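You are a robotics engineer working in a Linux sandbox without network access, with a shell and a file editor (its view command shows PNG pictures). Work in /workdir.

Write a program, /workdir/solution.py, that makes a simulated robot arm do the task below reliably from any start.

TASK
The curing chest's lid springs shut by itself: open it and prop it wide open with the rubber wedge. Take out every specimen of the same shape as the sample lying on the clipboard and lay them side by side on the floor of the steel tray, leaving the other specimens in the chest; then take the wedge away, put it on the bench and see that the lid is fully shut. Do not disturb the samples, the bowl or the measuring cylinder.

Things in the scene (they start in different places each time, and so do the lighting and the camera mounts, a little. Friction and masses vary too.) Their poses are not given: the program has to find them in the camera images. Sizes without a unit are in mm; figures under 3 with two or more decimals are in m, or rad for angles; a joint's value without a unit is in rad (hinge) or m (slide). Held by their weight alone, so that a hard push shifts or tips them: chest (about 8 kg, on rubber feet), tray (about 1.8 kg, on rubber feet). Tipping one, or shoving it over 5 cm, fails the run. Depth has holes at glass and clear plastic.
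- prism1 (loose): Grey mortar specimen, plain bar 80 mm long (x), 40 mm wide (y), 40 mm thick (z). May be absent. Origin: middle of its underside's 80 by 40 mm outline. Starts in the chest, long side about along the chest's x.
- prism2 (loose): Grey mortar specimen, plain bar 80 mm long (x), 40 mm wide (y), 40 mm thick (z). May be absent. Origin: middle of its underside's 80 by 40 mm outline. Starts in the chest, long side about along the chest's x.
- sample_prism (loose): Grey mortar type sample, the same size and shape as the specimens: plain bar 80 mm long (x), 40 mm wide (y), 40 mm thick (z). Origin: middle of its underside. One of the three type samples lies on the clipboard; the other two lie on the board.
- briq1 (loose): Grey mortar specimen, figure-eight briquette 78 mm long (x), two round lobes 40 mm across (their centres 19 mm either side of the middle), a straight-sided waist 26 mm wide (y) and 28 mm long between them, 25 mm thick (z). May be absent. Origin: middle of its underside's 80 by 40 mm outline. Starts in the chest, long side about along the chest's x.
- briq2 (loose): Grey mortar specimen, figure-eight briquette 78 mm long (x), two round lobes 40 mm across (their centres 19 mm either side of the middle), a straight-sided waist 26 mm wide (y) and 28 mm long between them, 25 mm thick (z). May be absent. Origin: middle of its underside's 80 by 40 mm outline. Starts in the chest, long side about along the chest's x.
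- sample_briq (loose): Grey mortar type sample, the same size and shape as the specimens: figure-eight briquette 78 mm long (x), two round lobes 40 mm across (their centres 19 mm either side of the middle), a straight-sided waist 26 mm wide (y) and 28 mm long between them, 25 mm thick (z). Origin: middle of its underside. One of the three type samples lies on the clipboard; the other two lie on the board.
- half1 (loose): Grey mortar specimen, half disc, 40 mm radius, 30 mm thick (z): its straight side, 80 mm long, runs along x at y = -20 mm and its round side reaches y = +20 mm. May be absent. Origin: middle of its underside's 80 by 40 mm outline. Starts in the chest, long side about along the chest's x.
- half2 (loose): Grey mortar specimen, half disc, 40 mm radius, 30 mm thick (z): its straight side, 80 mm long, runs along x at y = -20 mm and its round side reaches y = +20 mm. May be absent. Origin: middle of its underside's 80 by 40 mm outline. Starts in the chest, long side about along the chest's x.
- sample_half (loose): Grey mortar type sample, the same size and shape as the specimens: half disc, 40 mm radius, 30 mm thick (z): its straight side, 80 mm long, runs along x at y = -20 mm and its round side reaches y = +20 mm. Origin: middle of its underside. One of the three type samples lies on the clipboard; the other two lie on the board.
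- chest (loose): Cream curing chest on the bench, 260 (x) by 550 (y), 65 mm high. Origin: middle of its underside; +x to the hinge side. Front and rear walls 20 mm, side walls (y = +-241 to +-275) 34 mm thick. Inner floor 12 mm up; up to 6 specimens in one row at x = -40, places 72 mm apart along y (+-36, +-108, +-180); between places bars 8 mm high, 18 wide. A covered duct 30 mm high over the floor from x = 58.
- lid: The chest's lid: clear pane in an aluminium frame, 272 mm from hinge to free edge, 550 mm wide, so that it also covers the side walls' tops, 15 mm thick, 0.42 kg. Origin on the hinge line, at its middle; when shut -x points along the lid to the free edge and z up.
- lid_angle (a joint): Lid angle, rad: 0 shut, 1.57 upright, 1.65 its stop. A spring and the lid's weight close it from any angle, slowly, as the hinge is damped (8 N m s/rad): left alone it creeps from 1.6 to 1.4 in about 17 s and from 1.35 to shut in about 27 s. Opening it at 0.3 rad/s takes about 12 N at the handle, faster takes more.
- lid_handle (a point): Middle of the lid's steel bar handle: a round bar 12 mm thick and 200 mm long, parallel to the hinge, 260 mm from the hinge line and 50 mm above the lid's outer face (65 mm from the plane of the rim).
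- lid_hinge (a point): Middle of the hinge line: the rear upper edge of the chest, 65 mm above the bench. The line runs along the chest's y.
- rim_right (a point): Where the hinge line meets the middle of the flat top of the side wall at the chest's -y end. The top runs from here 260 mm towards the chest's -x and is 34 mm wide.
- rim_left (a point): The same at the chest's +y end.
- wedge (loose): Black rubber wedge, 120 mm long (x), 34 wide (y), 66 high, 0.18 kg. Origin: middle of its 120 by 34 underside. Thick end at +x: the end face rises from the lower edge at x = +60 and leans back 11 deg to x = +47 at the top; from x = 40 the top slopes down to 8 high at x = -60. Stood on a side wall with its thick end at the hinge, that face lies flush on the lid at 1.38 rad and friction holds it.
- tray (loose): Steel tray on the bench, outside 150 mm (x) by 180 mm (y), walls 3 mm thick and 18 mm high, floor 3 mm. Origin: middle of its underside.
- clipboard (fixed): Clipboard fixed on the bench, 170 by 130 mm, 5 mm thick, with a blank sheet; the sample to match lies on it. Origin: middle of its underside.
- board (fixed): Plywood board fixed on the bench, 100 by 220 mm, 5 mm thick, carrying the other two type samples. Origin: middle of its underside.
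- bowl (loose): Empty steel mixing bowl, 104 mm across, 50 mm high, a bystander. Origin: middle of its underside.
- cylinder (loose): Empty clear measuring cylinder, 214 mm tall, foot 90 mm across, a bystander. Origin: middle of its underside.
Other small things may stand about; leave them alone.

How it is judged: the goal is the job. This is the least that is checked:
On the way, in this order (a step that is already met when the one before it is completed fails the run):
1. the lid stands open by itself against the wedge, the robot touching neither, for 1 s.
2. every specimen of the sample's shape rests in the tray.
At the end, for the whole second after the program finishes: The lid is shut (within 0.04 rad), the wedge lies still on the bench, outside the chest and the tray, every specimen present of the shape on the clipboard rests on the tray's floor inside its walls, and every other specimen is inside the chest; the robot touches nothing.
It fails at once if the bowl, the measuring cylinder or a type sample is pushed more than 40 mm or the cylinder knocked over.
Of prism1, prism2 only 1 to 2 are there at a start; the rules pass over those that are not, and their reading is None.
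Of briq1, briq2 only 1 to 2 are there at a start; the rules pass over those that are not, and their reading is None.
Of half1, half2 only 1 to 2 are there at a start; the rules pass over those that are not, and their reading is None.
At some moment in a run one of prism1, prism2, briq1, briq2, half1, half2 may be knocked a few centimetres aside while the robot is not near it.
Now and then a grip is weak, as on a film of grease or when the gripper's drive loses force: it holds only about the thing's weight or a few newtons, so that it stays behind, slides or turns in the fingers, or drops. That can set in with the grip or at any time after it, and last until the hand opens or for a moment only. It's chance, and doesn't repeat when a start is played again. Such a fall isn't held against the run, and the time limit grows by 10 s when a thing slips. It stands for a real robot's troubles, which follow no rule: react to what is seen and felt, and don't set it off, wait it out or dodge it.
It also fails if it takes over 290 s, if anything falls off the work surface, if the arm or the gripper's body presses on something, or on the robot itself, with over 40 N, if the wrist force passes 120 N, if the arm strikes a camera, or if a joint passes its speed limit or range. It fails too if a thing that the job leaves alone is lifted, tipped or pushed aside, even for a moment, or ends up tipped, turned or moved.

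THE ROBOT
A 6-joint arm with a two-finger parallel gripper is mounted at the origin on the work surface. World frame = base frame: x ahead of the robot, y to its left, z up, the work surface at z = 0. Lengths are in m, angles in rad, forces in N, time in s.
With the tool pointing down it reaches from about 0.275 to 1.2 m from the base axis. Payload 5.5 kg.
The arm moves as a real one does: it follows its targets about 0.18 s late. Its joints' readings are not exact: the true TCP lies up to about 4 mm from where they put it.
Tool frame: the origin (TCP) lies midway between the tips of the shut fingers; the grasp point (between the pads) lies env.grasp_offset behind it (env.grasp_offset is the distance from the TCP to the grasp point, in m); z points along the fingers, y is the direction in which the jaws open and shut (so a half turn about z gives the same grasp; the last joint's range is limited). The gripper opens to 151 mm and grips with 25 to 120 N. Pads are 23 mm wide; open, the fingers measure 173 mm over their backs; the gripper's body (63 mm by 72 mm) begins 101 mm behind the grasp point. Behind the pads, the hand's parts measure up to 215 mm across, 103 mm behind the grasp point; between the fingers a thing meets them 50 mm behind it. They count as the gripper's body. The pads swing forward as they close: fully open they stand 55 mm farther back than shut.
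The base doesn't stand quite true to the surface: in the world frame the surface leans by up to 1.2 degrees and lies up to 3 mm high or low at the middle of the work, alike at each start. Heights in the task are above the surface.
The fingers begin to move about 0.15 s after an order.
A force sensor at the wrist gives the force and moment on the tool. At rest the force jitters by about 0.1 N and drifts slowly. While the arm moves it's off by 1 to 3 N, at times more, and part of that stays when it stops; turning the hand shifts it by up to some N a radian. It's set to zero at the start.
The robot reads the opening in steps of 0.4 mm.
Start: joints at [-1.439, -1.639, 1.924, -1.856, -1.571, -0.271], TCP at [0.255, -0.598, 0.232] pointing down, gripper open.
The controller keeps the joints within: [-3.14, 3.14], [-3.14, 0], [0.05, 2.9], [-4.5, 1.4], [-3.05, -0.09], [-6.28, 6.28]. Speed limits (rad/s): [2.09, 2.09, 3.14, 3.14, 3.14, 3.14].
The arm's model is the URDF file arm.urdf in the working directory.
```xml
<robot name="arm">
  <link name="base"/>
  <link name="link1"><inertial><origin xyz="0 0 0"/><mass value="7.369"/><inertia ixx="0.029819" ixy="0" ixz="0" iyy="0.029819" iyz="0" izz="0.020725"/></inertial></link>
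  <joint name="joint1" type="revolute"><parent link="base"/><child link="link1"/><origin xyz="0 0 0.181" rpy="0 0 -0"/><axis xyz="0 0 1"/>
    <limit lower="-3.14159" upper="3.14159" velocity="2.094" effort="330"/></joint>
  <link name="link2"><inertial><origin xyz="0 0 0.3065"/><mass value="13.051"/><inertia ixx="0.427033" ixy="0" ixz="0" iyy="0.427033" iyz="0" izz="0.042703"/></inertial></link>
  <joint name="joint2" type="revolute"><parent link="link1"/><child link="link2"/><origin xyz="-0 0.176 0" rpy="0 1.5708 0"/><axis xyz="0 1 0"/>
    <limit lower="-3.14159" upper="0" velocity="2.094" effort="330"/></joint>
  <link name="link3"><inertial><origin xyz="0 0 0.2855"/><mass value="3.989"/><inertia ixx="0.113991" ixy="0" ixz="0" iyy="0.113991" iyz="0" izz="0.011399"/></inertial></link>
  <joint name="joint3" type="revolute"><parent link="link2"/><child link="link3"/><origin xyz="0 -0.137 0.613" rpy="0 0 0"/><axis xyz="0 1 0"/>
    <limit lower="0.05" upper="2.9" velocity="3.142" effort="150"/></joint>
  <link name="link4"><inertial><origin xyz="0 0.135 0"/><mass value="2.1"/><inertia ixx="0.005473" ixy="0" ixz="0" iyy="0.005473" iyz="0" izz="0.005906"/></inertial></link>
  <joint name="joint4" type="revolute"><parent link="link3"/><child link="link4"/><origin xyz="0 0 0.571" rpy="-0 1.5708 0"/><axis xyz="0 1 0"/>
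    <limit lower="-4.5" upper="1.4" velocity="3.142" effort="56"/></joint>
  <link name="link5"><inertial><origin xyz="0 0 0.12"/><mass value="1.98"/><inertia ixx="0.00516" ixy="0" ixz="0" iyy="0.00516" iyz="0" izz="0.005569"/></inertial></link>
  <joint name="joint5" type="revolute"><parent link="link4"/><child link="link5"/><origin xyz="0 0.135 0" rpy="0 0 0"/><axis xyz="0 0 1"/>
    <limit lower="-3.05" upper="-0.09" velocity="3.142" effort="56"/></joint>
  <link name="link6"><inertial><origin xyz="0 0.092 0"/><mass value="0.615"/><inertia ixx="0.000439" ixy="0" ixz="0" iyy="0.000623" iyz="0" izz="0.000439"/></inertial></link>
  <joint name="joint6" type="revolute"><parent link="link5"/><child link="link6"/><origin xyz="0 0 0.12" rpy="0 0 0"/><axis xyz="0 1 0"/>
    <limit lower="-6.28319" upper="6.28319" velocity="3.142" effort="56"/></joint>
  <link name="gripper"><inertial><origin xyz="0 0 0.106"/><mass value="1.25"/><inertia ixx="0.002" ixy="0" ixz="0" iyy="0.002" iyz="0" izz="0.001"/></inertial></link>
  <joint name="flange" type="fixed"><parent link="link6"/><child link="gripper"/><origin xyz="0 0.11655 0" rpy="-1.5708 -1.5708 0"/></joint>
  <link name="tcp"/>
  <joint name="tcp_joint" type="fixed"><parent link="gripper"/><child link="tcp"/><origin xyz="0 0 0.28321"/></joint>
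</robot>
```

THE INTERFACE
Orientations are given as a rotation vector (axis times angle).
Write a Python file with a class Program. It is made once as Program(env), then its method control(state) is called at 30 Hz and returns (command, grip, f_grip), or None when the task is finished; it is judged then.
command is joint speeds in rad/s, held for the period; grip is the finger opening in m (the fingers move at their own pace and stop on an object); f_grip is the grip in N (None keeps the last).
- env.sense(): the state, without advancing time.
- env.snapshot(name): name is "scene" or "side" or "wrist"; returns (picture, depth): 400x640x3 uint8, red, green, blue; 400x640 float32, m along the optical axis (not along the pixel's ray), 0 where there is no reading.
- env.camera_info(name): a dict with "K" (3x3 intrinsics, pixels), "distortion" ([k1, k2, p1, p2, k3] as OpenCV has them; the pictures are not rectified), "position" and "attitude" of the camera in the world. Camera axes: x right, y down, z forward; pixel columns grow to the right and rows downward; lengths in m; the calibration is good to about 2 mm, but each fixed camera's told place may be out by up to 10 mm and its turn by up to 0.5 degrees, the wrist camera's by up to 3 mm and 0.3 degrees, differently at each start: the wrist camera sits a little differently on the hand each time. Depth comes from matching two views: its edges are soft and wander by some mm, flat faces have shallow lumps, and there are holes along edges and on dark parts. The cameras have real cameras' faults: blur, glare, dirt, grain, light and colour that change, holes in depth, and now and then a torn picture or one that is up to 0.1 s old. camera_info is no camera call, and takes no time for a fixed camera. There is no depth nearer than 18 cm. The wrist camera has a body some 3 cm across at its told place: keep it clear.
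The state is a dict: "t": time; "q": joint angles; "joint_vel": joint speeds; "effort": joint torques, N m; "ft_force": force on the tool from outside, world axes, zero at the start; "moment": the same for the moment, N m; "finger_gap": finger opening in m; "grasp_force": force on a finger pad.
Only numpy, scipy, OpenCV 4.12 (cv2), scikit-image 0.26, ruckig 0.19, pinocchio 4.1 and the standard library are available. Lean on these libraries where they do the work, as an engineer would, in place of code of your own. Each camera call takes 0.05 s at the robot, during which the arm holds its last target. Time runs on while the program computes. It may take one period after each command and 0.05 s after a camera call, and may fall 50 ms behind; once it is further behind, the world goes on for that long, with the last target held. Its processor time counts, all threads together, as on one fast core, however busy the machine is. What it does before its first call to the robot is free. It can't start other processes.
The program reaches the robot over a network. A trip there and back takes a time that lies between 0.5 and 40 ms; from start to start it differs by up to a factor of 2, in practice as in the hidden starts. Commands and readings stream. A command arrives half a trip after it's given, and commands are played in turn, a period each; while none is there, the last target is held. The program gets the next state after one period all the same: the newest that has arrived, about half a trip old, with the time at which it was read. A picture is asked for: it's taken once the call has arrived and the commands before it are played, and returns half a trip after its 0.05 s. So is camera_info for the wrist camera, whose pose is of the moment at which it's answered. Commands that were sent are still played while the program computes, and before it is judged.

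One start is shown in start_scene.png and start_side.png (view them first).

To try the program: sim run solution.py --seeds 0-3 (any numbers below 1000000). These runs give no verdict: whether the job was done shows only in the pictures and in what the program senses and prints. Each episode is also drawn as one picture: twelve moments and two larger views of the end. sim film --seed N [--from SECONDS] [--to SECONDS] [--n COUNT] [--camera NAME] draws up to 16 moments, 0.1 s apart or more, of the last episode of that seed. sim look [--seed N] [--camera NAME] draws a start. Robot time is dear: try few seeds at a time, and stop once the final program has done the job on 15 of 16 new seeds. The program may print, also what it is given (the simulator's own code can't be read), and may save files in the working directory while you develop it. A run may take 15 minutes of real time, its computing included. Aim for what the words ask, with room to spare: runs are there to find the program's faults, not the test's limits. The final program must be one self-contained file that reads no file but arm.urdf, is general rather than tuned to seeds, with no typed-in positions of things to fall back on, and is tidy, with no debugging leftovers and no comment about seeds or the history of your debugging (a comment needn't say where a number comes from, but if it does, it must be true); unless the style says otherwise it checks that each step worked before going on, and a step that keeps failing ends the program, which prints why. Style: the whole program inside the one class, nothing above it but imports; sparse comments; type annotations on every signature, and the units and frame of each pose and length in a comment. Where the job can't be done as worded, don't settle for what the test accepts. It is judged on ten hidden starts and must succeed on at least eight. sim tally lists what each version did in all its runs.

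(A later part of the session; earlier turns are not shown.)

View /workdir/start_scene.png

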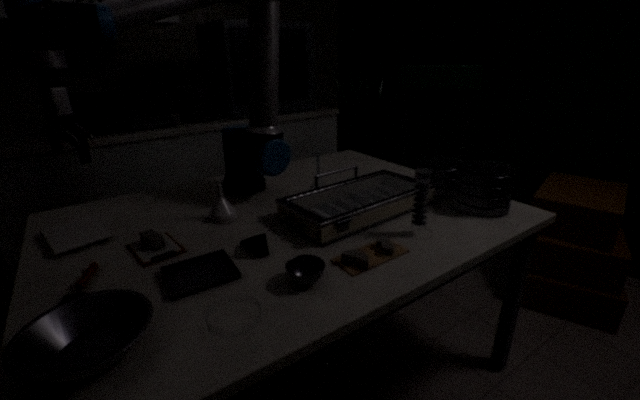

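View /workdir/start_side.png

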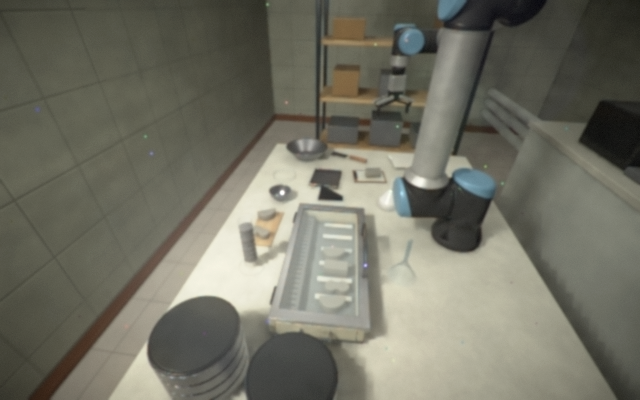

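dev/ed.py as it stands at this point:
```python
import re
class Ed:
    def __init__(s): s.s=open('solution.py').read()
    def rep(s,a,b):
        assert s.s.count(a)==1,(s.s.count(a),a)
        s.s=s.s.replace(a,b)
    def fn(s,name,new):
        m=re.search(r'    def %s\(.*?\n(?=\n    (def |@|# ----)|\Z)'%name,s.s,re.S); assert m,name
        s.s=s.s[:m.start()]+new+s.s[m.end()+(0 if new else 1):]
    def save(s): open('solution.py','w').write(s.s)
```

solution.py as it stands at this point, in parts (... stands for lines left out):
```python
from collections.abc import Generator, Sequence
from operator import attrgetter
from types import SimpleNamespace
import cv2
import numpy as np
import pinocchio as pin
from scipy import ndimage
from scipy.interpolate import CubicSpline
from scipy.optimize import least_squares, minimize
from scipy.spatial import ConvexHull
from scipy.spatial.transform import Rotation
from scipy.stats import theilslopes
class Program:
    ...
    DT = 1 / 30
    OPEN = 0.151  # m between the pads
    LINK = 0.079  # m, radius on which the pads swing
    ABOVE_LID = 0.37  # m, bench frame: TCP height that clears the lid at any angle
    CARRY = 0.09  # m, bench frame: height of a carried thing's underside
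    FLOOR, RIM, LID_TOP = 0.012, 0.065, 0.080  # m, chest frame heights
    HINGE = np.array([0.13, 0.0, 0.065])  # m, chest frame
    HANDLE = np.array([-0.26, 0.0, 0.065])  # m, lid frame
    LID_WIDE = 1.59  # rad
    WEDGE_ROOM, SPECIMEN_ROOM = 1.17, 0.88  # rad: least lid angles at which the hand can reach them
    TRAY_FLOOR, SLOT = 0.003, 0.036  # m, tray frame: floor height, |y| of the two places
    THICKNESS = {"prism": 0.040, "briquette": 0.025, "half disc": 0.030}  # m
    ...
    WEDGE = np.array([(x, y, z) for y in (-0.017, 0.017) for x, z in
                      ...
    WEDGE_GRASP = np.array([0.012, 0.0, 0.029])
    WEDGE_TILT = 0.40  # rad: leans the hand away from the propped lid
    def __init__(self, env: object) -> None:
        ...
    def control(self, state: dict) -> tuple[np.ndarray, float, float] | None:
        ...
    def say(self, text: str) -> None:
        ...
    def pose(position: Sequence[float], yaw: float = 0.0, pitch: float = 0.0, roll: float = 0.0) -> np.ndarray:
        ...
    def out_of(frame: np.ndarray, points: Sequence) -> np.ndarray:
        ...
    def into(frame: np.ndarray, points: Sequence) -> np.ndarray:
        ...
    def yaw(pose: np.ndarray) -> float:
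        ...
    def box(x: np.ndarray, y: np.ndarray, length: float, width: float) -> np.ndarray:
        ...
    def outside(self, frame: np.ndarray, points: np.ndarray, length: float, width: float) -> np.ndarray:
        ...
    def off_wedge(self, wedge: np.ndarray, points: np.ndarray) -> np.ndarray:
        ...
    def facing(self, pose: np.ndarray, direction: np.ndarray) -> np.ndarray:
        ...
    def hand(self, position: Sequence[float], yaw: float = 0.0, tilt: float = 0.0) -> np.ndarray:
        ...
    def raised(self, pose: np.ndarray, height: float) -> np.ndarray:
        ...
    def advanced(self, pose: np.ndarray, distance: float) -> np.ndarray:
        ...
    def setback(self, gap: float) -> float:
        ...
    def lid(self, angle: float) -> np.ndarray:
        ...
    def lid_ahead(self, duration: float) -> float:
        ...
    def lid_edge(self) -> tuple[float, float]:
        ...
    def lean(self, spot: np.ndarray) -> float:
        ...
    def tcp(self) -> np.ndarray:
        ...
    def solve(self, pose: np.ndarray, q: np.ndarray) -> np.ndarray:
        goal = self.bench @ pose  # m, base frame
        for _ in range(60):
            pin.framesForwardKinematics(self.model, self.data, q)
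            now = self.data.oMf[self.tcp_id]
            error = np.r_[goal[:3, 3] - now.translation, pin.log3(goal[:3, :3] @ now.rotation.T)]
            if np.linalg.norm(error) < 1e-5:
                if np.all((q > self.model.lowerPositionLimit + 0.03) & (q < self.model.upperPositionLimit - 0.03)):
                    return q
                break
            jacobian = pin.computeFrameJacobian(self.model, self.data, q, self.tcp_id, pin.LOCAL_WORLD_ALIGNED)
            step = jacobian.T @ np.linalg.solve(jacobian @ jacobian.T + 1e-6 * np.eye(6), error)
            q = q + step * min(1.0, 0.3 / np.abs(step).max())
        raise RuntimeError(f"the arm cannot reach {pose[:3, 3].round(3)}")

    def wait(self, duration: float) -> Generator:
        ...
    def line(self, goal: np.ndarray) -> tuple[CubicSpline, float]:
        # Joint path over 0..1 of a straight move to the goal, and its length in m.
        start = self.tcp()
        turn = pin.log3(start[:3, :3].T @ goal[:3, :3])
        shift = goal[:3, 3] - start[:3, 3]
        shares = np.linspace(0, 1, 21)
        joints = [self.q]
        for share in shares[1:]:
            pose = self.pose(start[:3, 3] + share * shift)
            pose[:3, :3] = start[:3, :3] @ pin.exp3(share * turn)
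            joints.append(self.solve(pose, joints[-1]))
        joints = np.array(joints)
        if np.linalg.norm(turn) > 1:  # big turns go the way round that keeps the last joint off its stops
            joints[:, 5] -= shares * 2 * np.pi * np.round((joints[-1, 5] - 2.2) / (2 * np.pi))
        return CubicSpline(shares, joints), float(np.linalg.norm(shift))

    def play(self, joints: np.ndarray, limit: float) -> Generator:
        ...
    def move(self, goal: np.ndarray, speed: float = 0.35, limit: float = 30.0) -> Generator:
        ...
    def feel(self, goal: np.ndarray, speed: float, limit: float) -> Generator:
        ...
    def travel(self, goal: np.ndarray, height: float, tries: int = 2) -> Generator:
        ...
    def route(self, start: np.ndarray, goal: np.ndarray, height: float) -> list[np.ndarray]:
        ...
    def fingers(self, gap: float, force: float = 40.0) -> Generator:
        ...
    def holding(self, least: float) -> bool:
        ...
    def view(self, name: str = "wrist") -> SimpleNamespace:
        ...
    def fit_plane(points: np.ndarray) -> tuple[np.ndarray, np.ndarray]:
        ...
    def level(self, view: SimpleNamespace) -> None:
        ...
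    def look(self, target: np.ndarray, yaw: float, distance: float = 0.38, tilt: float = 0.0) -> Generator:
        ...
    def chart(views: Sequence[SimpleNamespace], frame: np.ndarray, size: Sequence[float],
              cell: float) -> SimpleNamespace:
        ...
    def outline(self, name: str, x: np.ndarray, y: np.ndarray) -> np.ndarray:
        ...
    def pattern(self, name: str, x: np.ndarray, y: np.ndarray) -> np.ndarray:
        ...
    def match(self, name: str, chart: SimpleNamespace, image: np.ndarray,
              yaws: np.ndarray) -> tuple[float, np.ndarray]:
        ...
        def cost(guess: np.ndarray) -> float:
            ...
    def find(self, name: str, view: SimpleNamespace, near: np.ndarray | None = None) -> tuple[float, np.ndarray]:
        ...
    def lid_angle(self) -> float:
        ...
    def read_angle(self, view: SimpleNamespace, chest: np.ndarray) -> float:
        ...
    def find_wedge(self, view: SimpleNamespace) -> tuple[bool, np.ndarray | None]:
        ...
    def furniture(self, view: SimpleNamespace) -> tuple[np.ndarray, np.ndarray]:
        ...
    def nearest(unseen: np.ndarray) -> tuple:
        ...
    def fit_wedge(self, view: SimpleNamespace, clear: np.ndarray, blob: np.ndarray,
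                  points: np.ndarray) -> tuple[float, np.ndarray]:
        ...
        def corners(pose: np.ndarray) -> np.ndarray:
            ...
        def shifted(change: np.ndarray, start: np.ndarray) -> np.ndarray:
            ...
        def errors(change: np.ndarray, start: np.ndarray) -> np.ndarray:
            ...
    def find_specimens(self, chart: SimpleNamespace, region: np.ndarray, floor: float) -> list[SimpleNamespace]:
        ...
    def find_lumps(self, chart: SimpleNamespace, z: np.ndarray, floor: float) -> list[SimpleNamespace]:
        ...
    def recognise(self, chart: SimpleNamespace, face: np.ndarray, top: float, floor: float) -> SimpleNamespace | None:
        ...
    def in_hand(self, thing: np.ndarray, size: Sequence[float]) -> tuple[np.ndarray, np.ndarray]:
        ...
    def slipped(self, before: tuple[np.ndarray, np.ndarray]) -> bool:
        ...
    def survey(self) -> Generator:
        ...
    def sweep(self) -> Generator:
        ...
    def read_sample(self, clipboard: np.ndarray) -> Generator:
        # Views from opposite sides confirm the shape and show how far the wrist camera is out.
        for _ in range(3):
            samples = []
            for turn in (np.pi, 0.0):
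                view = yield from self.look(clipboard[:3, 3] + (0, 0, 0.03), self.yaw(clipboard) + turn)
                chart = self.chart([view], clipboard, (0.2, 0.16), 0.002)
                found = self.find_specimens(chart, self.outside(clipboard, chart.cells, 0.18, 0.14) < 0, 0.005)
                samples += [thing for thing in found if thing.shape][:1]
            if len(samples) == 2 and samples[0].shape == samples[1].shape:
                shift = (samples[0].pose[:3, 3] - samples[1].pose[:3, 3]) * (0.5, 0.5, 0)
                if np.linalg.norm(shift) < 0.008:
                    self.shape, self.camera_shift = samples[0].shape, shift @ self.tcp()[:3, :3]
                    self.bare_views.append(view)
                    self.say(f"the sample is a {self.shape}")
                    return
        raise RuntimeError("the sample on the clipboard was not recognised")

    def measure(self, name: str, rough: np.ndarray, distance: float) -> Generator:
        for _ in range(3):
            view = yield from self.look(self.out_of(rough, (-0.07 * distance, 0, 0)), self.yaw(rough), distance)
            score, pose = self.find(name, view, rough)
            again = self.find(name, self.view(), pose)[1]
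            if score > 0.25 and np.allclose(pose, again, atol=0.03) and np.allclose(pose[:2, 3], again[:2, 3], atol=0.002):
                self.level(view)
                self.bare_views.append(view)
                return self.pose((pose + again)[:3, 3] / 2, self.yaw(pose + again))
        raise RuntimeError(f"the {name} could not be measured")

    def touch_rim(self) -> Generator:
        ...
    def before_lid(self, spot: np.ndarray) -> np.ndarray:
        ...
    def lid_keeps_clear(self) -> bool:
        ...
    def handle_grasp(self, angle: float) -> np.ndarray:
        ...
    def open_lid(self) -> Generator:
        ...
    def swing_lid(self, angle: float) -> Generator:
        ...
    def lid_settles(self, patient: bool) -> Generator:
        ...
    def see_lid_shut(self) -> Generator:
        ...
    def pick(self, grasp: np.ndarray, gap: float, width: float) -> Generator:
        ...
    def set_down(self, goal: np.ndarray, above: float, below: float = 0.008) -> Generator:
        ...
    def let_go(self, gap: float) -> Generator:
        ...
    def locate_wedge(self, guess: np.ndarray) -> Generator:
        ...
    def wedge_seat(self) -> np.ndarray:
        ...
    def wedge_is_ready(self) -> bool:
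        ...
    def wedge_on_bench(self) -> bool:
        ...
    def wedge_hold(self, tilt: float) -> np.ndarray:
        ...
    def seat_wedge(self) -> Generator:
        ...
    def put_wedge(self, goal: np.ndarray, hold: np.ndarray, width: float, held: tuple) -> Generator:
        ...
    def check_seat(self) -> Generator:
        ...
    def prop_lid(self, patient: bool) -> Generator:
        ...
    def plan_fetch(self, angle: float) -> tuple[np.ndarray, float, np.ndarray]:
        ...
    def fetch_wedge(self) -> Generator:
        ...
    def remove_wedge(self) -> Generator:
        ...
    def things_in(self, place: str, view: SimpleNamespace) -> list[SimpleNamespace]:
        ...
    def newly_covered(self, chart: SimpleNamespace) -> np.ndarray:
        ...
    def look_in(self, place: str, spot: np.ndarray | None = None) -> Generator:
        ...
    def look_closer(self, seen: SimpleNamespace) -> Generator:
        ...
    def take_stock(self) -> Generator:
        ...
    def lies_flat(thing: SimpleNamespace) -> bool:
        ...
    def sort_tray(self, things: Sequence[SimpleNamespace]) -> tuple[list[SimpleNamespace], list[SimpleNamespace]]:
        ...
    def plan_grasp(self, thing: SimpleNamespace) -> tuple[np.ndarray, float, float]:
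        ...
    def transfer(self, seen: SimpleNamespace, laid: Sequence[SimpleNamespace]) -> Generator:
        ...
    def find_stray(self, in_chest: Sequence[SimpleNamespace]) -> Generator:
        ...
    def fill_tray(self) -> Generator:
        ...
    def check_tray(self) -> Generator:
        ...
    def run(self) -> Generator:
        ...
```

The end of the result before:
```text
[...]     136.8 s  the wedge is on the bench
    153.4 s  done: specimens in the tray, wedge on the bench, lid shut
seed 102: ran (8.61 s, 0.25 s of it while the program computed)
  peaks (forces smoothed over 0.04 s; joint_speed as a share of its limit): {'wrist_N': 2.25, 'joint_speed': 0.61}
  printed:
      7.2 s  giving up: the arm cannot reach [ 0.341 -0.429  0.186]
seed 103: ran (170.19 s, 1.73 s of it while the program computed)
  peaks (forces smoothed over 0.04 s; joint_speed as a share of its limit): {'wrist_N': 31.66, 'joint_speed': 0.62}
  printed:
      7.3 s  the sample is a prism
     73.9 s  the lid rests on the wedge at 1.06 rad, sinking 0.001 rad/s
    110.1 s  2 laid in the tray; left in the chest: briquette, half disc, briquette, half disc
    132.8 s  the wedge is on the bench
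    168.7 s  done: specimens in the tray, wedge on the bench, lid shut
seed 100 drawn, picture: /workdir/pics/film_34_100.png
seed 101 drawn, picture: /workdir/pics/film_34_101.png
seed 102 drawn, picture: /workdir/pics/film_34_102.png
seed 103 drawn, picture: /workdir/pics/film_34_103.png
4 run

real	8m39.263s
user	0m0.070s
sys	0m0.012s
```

```bash
cd /workdir; cat > dev/e13.py <<'E'
from ed import *
e=Ed()
R=e.rep
R("""                if np.all((q > self.model.lowerPositionLimit + 0.03) & (q < self.model.upperPositionLimit - 0.03)):
                    return q
                break
""","                return q\n")
R("""        return CubicSpline(shares""","""        if np.any((joints < self.model.lowerPositionLimit + 0.03) | (joints > self.model.upperPositionLimit - 0.03)):
            raise RuntimeError(f"a joint would leave its range on the way to {goal[:3, 3].round(3)}")
        return CubicSpline(shares""")
R("self.yaw(clipboard) + turn)","azimuth + turn)")
R("how far the wrist camera is out.\n","how far the wrist camera is out.\n        azimuth = np.arctan2(clipboard[1, 3], clipboard[0, 3])\n")
R("""            if score > 0.25 and np.allclose(pose, again, atol=0.03) and np.allclose(pose[:2, 3], again[:2, 3], atol=0.002):
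""","""            agree = np.allclose(pose, again, atol=0.03) and np.allclose(pose[:2, 3], again[:2, 3], atol=0.0025)
            if score > 0.25 and agree:
""")
e.save()
E
python3 dev/e13.py; cat > dev/ends.py <<'E'
import cv2,sys,glob,os,numpy as np
im=[]
for s in sys.argv[1:]:
    a=cv2.imread(max(glob.glob(f'pics/film_*_{s}.png'),key=os.path.getmtime))[675:]
    a=np.hstack([a[:330,80:600],cv2.resize(a[130:400,760:1040],(342,330))]);cv2.putText(a,s,(10,40),0,1,(0,0,255),2);im.append(a)
cv2.imwrite('o.png',np.vstack([np.hstack(im[i:i+2]) for i in range(0,len(im),2)]))
E
sim run solution.py --seeds 102,104-106; python3 dev/ends.py 100 101 102 103 104 105 106 106
```

View /workdir/o.png

```text
seed 102: ran (121.2 s, 1.17 s of it while the program computed)
  peaks (forces smoothed over 0.04 s; joint_speed as a share of its limit): {'wrist_N': 30.84, 'joint_speed': 0.61}
  printed:
      7.1 s  the sample is a briquette
     68.0 s  the lid rests on the wedge at 1.27 rad, sinking 0.001 rad/s
     85.9 s  1 laid in the tray; left in the chest: prism, half disc, half disc, prism
    101.0 s  the wedge is on the bench
    119.7 s  done: specimens in the tray, wedge on the bench, lid shut
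seed 104: ran (154.36 s, 1.12 s of it while the program computed)
  peaks (forces smoothed over 0.04 s; joint_speed as a share of its limit): {'wrist_N': 28.79, 'joint_speed': 0.61}
  printed:
      7.2 s  the sample is a prism
     75.9 s  the lid rests on the wedge at 1.09 rad, sinking 0.001 rad/s
     94.2 s  1 laid in the tray; left in the chest: half disc, briquette
    116.8 s  the wedge is on the bench
    152.9 s  done: specimens in the tray, wedge on the bench, lid shut
seed 105: ran (144.05 s, 1.98 s of it while the program computed)
  peaks (forces smoothed over 0.04 s; joint_speed as a share of its limit): {'wrist_N': 30.51, 'joint_speed': 0.61}
  printed:
      7.2 s  the sample is a briquette
     76.0 s  the lid rests on the wedge at 1.24 rad, sinking 0.001 rad/s
    111.1 s  2 laid in the tray; left in the chest: prism, half disc, half disc, prism
    125.6 s  the wedge is on the bench
    142.6 s  done: specimens in the tray, wedge on the bench, lid shut
seed 106: ran (173.11 s, 1.48 s of it while the program computed)
  peaks (forces smoothed over 0.04 s; joint_speed as a share of its limit): {'wrist_N': 40.71, 'joint_speed': 0.61}
  printed:
      7.1 s  the sample is a briquette
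     77.5 s  the lid rests on the wedge at 1.09 rad, sinking 0.001 rad/s
    113.3 s  2 laid in the tray; left in the chest: prism, half disc, half disc
    135.7 s  the wedge is on the bench
    171.6 s  done: specimens in the tray, wedge on the bench, lid shut
seed 102 drawn, picture: /workdir/pics/film_38_102.png
seed 104 drawn, picture: /workdir/pics/film_38_104.png
seed 105 drawn, picture: /workdir/pics/film_38_105.png
seed 106 drawn, picture: /workdir/pics/film_38_106.png
4 run
```

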